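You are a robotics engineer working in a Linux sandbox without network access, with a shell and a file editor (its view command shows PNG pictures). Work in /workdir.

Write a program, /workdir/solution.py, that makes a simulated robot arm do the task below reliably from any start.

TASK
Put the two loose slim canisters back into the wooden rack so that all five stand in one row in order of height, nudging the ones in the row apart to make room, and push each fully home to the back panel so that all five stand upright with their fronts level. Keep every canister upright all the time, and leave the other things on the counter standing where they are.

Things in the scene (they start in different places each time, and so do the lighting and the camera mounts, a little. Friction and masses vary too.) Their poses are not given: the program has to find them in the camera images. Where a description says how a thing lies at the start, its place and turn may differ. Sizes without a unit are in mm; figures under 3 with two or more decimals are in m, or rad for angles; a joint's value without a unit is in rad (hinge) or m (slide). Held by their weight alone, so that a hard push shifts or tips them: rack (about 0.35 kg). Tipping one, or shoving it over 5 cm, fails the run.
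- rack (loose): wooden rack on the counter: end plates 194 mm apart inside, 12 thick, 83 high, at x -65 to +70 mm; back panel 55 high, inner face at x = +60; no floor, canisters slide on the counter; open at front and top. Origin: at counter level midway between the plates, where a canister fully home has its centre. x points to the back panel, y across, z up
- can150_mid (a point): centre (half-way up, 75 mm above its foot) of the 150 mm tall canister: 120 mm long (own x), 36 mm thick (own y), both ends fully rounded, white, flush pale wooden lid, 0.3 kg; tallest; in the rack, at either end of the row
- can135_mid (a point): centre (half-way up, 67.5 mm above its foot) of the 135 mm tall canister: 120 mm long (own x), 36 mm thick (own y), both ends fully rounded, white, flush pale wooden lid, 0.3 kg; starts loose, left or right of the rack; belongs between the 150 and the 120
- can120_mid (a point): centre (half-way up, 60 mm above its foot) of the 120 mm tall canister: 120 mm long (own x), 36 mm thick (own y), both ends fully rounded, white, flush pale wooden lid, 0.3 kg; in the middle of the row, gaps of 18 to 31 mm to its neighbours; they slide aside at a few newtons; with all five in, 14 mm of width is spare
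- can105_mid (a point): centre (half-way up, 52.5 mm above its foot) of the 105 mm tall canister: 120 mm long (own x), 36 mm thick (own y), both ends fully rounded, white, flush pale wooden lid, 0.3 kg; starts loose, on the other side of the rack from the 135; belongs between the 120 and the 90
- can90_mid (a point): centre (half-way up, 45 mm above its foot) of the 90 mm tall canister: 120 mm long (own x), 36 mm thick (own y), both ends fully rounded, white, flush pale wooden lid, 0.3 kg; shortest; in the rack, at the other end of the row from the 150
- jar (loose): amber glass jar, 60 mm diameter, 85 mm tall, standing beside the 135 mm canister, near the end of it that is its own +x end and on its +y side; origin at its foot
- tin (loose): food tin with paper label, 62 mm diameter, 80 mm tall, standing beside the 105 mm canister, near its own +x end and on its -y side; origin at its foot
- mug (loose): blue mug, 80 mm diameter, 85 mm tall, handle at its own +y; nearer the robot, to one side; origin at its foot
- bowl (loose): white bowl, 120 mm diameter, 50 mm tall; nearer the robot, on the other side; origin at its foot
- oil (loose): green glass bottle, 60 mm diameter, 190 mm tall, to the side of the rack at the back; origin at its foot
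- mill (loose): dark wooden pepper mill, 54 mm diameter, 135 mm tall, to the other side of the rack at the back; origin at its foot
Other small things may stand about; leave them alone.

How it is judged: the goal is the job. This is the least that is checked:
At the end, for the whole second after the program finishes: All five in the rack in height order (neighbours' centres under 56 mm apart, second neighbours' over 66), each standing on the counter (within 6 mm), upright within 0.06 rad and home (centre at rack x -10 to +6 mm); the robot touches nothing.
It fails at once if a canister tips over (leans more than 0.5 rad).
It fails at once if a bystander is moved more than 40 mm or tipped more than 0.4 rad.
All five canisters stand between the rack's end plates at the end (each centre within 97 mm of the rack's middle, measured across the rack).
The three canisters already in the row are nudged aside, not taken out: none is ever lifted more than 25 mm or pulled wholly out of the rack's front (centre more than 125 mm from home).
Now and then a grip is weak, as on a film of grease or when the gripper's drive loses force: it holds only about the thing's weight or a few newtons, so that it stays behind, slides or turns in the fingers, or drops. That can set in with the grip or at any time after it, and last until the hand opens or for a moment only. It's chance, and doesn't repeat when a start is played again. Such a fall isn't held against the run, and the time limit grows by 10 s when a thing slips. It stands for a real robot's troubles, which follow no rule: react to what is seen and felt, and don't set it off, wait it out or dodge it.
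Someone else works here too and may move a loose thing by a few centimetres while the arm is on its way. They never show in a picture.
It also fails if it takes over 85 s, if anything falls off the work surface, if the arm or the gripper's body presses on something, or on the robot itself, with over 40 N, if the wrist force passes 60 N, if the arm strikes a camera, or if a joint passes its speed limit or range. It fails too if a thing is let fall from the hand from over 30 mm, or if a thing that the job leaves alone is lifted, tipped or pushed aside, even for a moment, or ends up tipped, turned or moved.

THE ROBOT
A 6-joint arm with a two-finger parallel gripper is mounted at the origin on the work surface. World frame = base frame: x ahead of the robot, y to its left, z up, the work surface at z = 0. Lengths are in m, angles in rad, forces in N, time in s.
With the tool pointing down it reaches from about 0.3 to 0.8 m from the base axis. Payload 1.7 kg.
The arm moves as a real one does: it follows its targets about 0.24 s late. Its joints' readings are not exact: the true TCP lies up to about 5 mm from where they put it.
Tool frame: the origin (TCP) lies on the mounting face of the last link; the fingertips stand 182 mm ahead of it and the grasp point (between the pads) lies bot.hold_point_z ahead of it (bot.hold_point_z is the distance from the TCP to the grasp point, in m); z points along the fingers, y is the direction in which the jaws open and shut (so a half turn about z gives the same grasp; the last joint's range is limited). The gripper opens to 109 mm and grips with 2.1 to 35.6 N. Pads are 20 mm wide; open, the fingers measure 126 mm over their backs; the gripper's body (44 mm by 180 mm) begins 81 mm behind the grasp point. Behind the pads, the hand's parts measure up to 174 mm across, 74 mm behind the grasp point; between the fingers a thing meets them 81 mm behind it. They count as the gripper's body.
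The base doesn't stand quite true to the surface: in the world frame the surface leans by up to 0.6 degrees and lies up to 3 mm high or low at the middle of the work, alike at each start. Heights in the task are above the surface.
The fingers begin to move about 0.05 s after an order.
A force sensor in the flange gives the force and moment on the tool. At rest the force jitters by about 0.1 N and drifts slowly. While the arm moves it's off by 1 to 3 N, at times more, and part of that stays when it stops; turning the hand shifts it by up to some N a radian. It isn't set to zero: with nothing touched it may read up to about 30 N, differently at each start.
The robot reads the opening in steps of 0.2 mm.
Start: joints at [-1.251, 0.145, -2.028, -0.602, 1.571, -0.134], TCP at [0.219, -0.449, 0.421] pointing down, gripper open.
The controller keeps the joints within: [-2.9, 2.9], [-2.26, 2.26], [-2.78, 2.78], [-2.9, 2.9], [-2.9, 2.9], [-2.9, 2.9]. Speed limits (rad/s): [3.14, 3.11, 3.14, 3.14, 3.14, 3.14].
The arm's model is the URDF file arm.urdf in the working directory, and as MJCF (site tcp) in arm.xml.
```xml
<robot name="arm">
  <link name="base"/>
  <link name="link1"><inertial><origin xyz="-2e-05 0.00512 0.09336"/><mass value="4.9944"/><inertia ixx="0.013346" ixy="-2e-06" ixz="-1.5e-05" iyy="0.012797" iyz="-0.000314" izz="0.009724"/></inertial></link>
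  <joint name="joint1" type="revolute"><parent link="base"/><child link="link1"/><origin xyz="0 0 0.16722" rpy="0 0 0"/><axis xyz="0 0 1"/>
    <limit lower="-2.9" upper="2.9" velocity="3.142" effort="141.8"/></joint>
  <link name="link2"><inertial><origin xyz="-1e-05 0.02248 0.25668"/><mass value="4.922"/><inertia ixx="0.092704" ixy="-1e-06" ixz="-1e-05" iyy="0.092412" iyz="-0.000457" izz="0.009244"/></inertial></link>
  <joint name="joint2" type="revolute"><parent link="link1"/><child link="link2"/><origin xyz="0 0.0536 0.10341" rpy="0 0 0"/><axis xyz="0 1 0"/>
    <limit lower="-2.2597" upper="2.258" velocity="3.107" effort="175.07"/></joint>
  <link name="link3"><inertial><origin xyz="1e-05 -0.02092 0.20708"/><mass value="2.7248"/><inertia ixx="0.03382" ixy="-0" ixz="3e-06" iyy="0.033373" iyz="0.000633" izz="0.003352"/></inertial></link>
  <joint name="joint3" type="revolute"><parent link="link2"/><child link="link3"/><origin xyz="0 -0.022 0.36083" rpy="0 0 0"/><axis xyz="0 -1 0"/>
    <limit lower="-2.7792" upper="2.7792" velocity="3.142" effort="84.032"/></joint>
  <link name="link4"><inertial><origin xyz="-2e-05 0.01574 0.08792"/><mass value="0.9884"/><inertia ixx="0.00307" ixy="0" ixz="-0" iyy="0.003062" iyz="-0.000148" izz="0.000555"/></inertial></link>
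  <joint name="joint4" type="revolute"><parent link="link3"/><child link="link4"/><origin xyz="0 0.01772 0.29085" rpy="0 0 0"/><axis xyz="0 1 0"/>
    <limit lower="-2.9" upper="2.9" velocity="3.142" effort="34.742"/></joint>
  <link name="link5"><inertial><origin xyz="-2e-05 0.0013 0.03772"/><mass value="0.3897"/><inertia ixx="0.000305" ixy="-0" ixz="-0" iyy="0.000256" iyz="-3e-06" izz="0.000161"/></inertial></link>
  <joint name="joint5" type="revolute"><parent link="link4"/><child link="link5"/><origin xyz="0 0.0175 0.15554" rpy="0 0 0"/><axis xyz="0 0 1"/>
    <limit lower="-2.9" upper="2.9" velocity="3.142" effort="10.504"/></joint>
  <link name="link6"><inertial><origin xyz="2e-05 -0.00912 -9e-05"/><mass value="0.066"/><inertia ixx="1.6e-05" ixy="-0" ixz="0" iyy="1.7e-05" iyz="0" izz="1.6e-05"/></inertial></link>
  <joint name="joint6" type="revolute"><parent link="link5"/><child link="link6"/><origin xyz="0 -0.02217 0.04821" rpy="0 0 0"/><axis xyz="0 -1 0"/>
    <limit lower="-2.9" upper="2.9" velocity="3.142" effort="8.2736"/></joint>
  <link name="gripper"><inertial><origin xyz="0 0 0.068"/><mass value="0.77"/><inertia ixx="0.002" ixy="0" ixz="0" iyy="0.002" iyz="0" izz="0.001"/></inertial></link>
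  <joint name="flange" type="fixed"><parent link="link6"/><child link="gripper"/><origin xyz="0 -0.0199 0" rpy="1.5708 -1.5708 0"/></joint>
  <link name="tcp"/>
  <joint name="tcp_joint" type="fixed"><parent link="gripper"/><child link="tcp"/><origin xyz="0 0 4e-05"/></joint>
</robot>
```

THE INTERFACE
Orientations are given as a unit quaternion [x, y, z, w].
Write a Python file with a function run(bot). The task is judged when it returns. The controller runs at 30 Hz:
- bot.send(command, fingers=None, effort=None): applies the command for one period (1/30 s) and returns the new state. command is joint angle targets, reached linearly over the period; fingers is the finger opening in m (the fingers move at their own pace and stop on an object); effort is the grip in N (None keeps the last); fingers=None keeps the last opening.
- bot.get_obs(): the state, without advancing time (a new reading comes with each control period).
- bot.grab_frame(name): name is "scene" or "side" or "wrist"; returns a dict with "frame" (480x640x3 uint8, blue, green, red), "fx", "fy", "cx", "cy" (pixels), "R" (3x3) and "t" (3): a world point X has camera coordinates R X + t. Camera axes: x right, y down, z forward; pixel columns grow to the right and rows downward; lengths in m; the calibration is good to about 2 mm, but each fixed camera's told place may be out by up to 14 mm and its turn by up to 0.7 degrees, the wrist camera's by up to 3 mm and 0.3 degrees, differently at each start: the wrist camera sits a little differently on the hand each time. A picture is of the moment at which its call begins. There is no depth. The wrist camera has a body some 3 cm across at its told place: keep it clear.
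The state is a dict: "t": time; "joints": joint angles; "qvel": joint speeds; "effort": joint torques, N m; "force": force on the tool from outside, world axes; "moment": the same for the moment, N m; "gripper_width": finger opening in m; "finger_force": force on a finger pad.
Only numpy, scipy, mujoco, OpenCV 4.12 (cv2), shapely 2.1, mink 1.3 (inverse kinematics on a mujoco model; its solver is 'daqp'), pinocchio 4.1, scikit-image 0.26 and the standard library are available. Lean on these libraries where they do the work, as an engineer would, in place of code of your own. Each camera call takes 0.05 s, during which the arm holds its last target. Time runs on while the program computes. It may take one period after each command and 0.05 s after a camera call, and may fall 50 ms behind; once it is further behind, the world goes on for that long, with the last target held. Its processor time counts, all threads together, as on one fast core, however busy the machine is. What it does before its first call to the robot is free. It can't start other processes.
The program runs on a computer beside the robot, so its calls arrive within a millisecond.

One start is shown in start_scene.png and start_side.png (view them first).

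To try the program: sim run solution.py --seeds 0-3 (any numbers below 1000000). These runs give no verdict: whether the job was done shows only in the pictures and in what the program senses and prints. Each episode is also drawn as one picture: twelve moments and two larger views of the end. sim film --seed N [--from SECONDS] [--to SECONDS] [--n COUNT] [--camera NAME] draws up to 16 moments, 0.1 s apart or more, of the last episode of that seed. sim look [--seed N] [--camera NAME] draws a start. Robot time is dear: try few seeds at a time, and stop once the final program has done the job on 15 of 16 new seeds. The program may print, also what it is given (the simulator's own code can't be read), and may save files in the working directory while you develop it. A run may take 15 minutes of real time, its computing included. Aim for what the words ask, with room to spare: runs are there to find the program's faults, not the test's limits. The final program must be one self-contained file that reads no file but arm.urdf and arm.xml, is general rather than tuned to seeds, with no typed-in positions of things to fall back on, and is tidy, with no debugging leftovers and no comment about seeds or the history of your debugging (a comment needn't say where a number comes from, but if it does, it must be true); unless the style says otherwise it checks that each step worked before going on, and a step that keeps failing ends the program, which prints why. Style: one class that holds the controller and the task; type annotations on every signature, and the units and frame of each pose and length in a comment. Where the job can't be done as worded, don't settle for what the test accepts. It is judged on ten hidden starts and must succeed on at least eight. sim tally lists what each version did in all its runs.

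View /workdir/start_scene.png

View /workdir/start_side.png

```bash
cd /workdir; ls -la; cat arm.xml; sim --help; nproc; python -V
```

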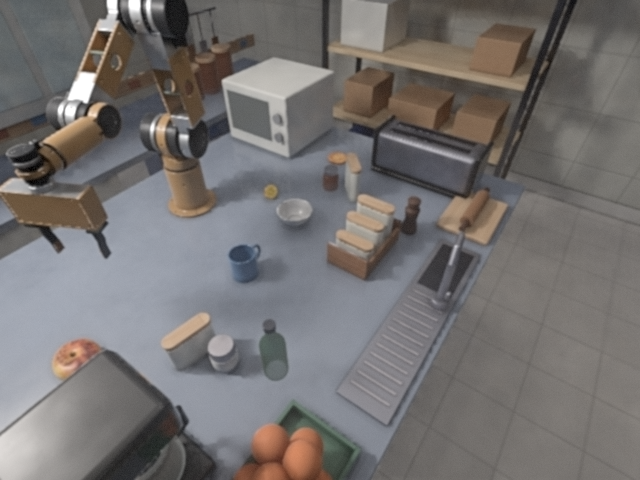

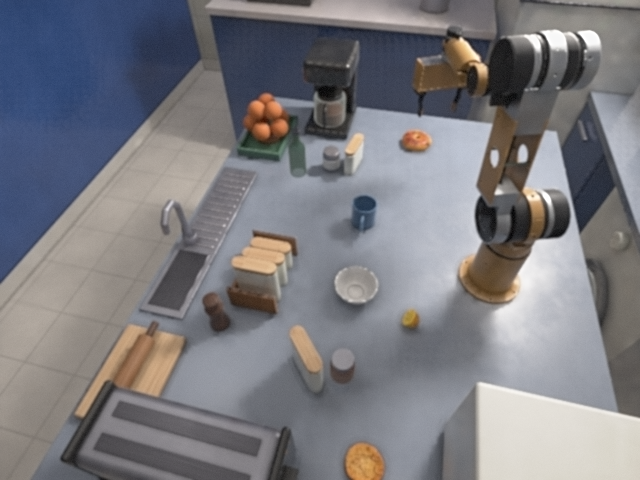

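```text
total 784
drwxr-xr-x  3 agent agent   4096 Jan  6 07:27 .
drwxr-xr-x 23 root  root    4096 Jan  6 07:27 ..
-rw-r--r--  1 agent agent   3044 Jan  1  1970 arm.urdf
-rw-r--r--  1 agent agent   2081 Jan  1  1970 arm.xml
drwxr-xr-x  2 agent agent   4096 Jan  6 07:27 pics
-rw-r--r--  1 agent agent 391609 Jan  1  1970 start_scene.png
-rw-r--r--  1 agent agent 388160 Jan  1  1970 start_side.png
<mujoco model="arm">
  <compiler angle="radian" eulerseq="XYZ"/>
  <worldbody>
    <body name="link1" pos="0 0 0.16722" euler="0 0 0">
      <joint name="joint1" axis="0 0 1" range="-2.9 2.9" armature="4.03"/>
      <inertial pos="-2e-05 0.00512 0.09336" mass="4.9944" fullinertia="0.013346 0.012797 0.009724 -2e-06 -1.5e-05 -0.000314"/>
      <body name="link2" pos="0 0.0536 0.10341" euler="0 0 0">
        <joint name="joint2" axis="0 1 0" range="-2.2597 2.258" armature="6.58"/>
        <inertial pos="-1e-05 0.02248 0.25668" mass="4.922" fullinertia="0.092704 0.092412 0.009244 -1e-06 -1e-05 -0.000457"/>
        <body name="link3" pos="0 -0.022 0.36083" euler="0 0 0">
          <joint name="joint3" axis="0 -1 0" range="-2.7792 2.7792" armature="1.37"/>
          <inertial pos="1e-05 -0.02092 0.20708" mass="2.7248" fullinertia="0.03382 0.033373 0.003352 -0 3e-06 0.000633"/>
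          <body name="link4" pos="0 0.01772 0.29085" euler="0 0 0">
            <joint name="joint4" axis="0 1 0" range="-2.9 2.9" armature="0.226"/>
            <inertial pos="-2e-05 0.01574 0.08792" mass="0.9884" fullinertia="0.00307 0.003062 0.000555 0 -0 -0.000148"/>
            <body name="link5" pos="0 0.0175 0.15554" euler="0 0 0">
              <joint name="joint5" axis="0 0 1" range="-2.9 2.9" armature="0.0662"/>
              <inertial pos="-2e-05 0.0013 0.03772" mass="0.3897" fullinertia="0.000305 0.000256 0.000161 -0 -0 -3e-06"/>
              <body name="link6" pos="0 -0.02217 0.04821" euler="0 0 0">
                <joint name="joint6" axis="0 -1 0" range="-2.9 2.9" armature="0.0197"/>
                <inertial pos="2e-05 -0.00912 -9e-05" mass="0.066" fullinertia="1.6e-05 1.7e-05 1.6e-05 -0 0 0"/>
                <body name="gripper" pos="0 -0.0199 0" euler="1.5708 -1.5708 0">
                  <inertial pos="0 0 0.068" mass="0.77" diaginertia="0.002 0.002 0.001"/>
                  <site name="tcp" pos="0 0 4e-05"/>
                </body>
              </body>
            </body>
          </body>
        </body>
      </body>
    </body>
  </worldbody>
</mujoco>usage: sim [-h] {run,look,film,tally} ...

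positional arguments:
  {run,look,film,tally}

options:
  -h, --help            show this help message and exit
4
Python 3.13.15
```

```bash
cd /workdir; sim run --help; sim look --help; sim film --help; sim tally --help; ls pics; cat arm.urdf | tail -8
```

```text
usage: sim run [-h] [--seeds SEEDS] [--film] program

positional arguments:
  program

options:
  -h, --help     show this help message and exit
  --seeds SEEDS
  --film
usage: sim look [-h] [--seed SEED] [--camera CAMERA]

options:
  -h, --help       show this help message and exit
  --seed SEED
  --camera CAMERA
usage: sim film [-h] [--seed SEED] [--from START] [--to STOP] [--n N]
                [--camera CAMERA]

options:
  -h, --help       show this help message and exit
  --seed SEED
  --from START
  --to STOP
  --n N
  --camera CAMERA
usage: sim tally [-h] [program]

positional arguments:
  program

options:
  -h, --help  show this help message and exit
  <link name="link6"><inertial><origin xyz="2e-05 -0.00912 -9e-05"/><mass value="0.066"/><inertia ixx="1.6e-05" ixy="-0" ixz="0" iyy="1.7e-05" iyz="0" izz="1.6e-05"/></inertial></link>
  <joint name="joint6" type="revolute"><parent link="link5"/><child link="link6"/><origin xyz="0 -0.02217 0.04821" rpy="0 0 0"/><axis xyz="0 -1 0"/>
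    <limit lower="-2.9" upper="2.9" velocity="3.142" effort="8.2736"/></joint>
  <link name="gripper"><inertial><origin xyz="0 0 0.068"/><mass value="0.77"/><inertia ixx="0.002" ixy="0" ixz="0" iyy="0.002" iyz="0" izz="0.001"/></inertial></link>
  <joint name="flange" type="fixed"><parent link="link6"/><child link="gripper"/><origin xyz="0 -0.0199 0" rpy="1.5708 -1.5708 0"/></joint>
  <link name="tcp"/>
  <joint name="tcp_joint" type="fixed"><parent link="gripper"/><child link="tcp"/><origin xyz="0 0 4e-05"/></joint>
</robot>
```

```bash
cd /workdir; for s in 1 2 3 4 5 6; do sim look --seed $s; done; sim look --seed 1 --camera wrist; ls pics
```

```text
picture: /workdir/pics/look_1.png
picture: /workdir/pics/look_2.png
picture: /workdir/pics/look_3.png
picture: /workdir/pics/look_4.png
picture: /workdir/pics/look_5.png
picture: /workdir/pics/look_6.png
picture: /workdir/pics/look_7.png
look_1.png
look_2.png
look_3.png
look_4.png
look_5.png
look_6.png
look_7.png
```

```bash
cd /workdir; python -c "
import cv2,numpy as np
ims=[cv2.imread(f'pics/look_{i}.png') for i in range(1,8)]
print([i.shape for i in ims])
cv2.imwrite('m.png',np.vstack([np.hstack(ims[0:2]),np.hstack(ims[2:4]),np.hstack(ims[4:6])]))
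"
```

View /workdir/m.png

View /workdir/pics/look_7.png

```text
[(480, 640, 3), (480, 640, 3), (480, 640, 3), (480, 640, 3), (480, 640, 3), (480, 640, 3), (480, 640, 3)]
```

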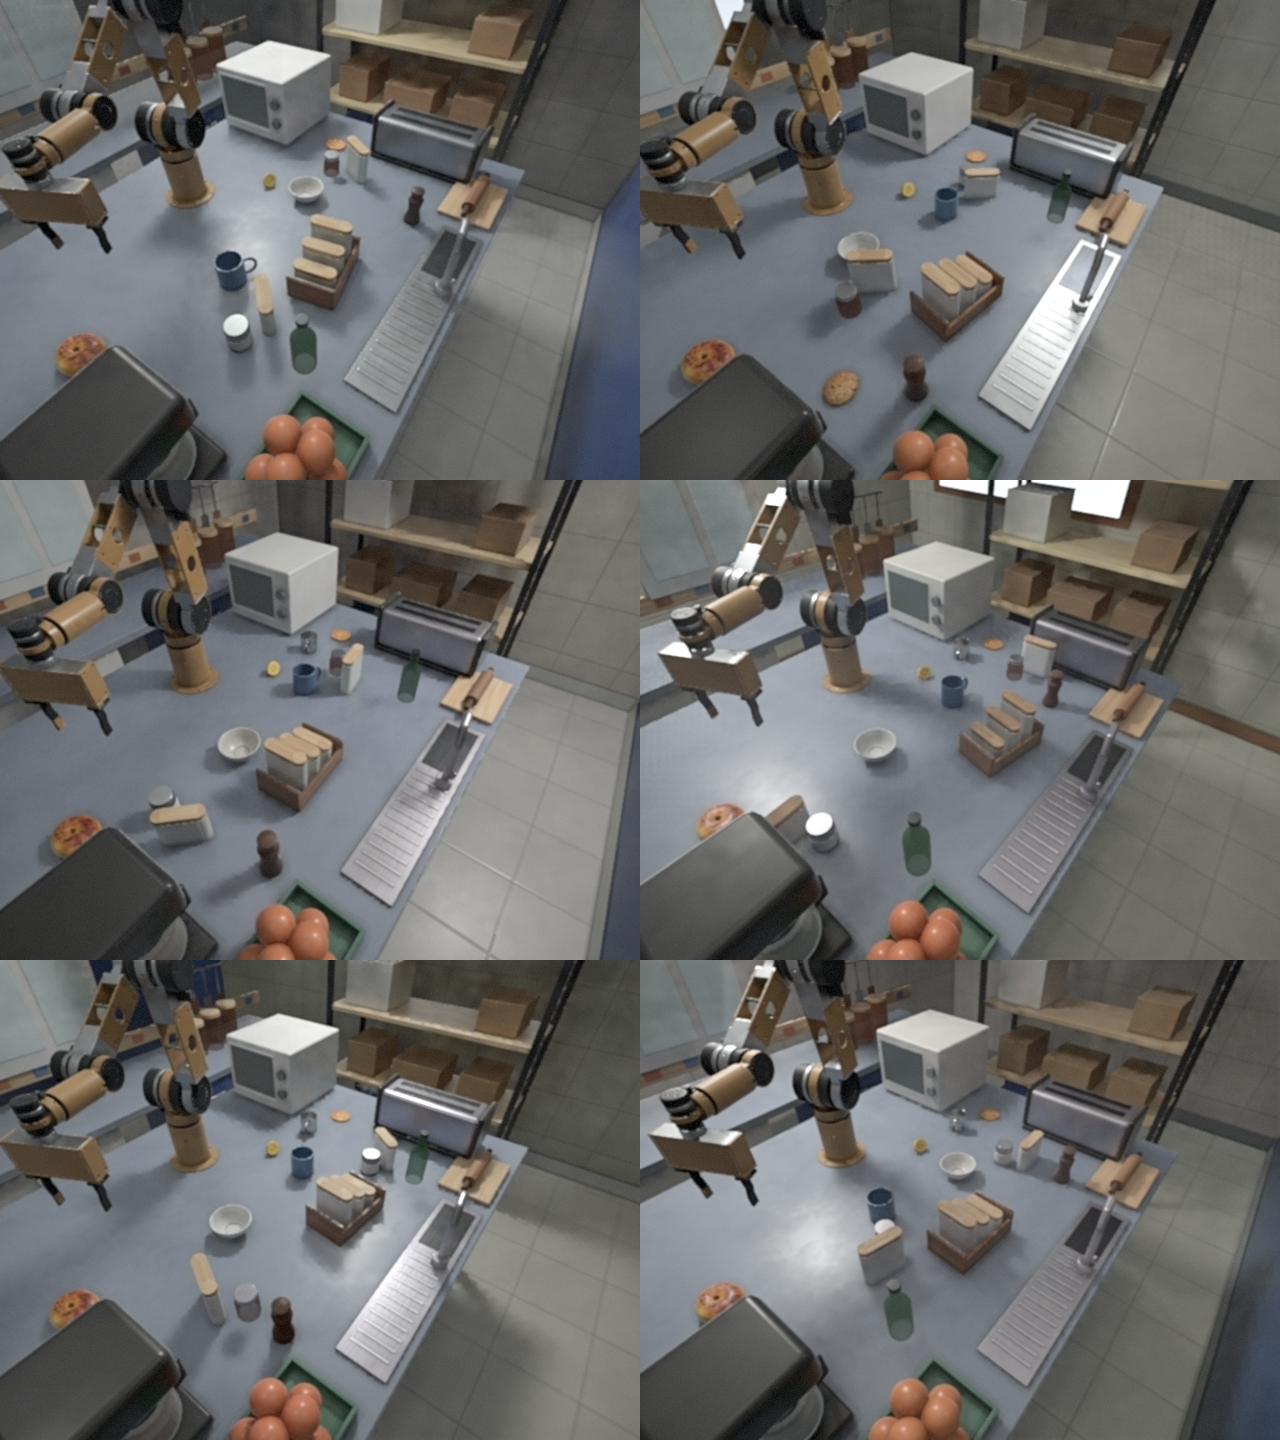

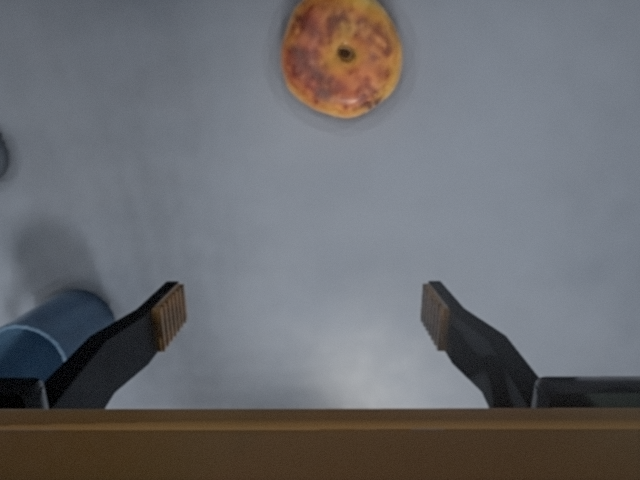

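```bash
mkdir -p /workdir/dev /workdir/data; cd /workdir; cat > dev/survey.py <<'E'
import numpy as np, mujoco, cv2, pickle, time, os
from scipy.spatial.transform import Rotation as Rot
np.set_printoptions(precision=4,suppress=True,linewidth=150)
m=mujoco.MjModel.from_xml_path('arm.xml'); d=mujoco.MjData(m)
def fk(q):
    d.qpos[:]=q; mujoco.mj_kinematics(m,d); mujoco.mj_comPos(m,d)
    return d.site_xpos[0].copy(), d.site_xmat[0].reshape(3,3).copy()
def ik(p,R,q):
    q=q.copy(); J=np.zeros((6,6))
    for i in range(50):
        pp,RR=fk(q); e=np.r_[p-pp,Rot.from_matrix(R@RR.T).as_rotvec()]
        if np.abs(e).max()<1e-5:break
        mujoco.mj_jacSite(m,d,J[:3],J[3:],0)
        dq=np.linalg.solve(J.T@J+1e-4*np.eye(6),J.T@e); q+=dq*min(1,0.3/np.abs(dq).max())
    return q
def run(bot):
    o=bot.get_obs(); print(o, bot.hold_point_z, [a for a in dir(bot) if not a.startswith('_')])
    q=np.array(o['joints']); p,R=fk(q); print(p,R)
    out={}
    for n in ['scene','side','wrist']:
        f=bot.grab_frame(n); out[n]=f
        Rc=np.array(f['R']);t=np.array(f['t']); c=-Rc.T@t
        print(n,f['fx'],f['fy'],f['cx'],f['cy'],c,Rc[2])
    print('cam in tool',R.T@(c-p),R.T@Rc.T)
    pickle.dump(out,open('data/first.pkl','wb'))
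E
sim run dev/survey.py --seeds 0
```

```text
seed 0: ran (1.45 s)
  peaks (forces smoothed over 0.04 s; joint_speed as a share of its limit): {'wrist_N': 0.08, 'joint_speed': 0.0}
  printed:
    {'t': 0.0, 'joints': array([-1.251 ,  0.1456, -2.0291, -0.6019,  1.5708, -0.134 ]), 'qvel': array([ 0.0003, -0.0003, -0.0001, -0.0011, -0.0012, -0.0002]), 'effort': array([  0.0872, -17.3894,  17.1546,  -3.1756,   0.0056,   0.0039]), 'force': array([  3.2737,   6.1765, -10.3383]), 'moment': array([ 0.1898, -0.0132,  0.0529]), 'finger_force': 0.0, 'gripper_width': 0.10878399999999999} 0.1708 ['MotionError', 'get_obs', 'grab_frame', 'hold_point_z', 'send']
    [ 0.2192 -0.4493  0.42  ] [[ 0.4384 -0.8988 -0.0006]
     [-0.8988 -0.4384  0.0019]
     [-0.0019 -0.0003 -1.    ]]
    scene 375.5240055654092 375.5240055654092 310.74602178401057 239.37745875621042 [ 0.9984 -0.6581  0.8404] [-0.4373  0.5885 -0.68  ]
    side 403.2664869621559 403.2664869621559 318.8254035994071 230.93742052723312 [0.3046 0.7562 1.0124] [ 0.1738 -0.6125 -0.7711]
    wrist 375.87202387933263 375.87202387933263 317.8586680376805 238.44883920071683 [ 0.2457 -0.5143  0.3993] [-0.1103  0.2288 -0.9672]
    cam in tool [0.0701 0.0047 0.0205] [[-0.0005 -0.9677 -0.2521]
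     [ 1.     -0.0002 -0.0009]
     [ 0.0008 -0.2521  0.9677]]
1 run
```

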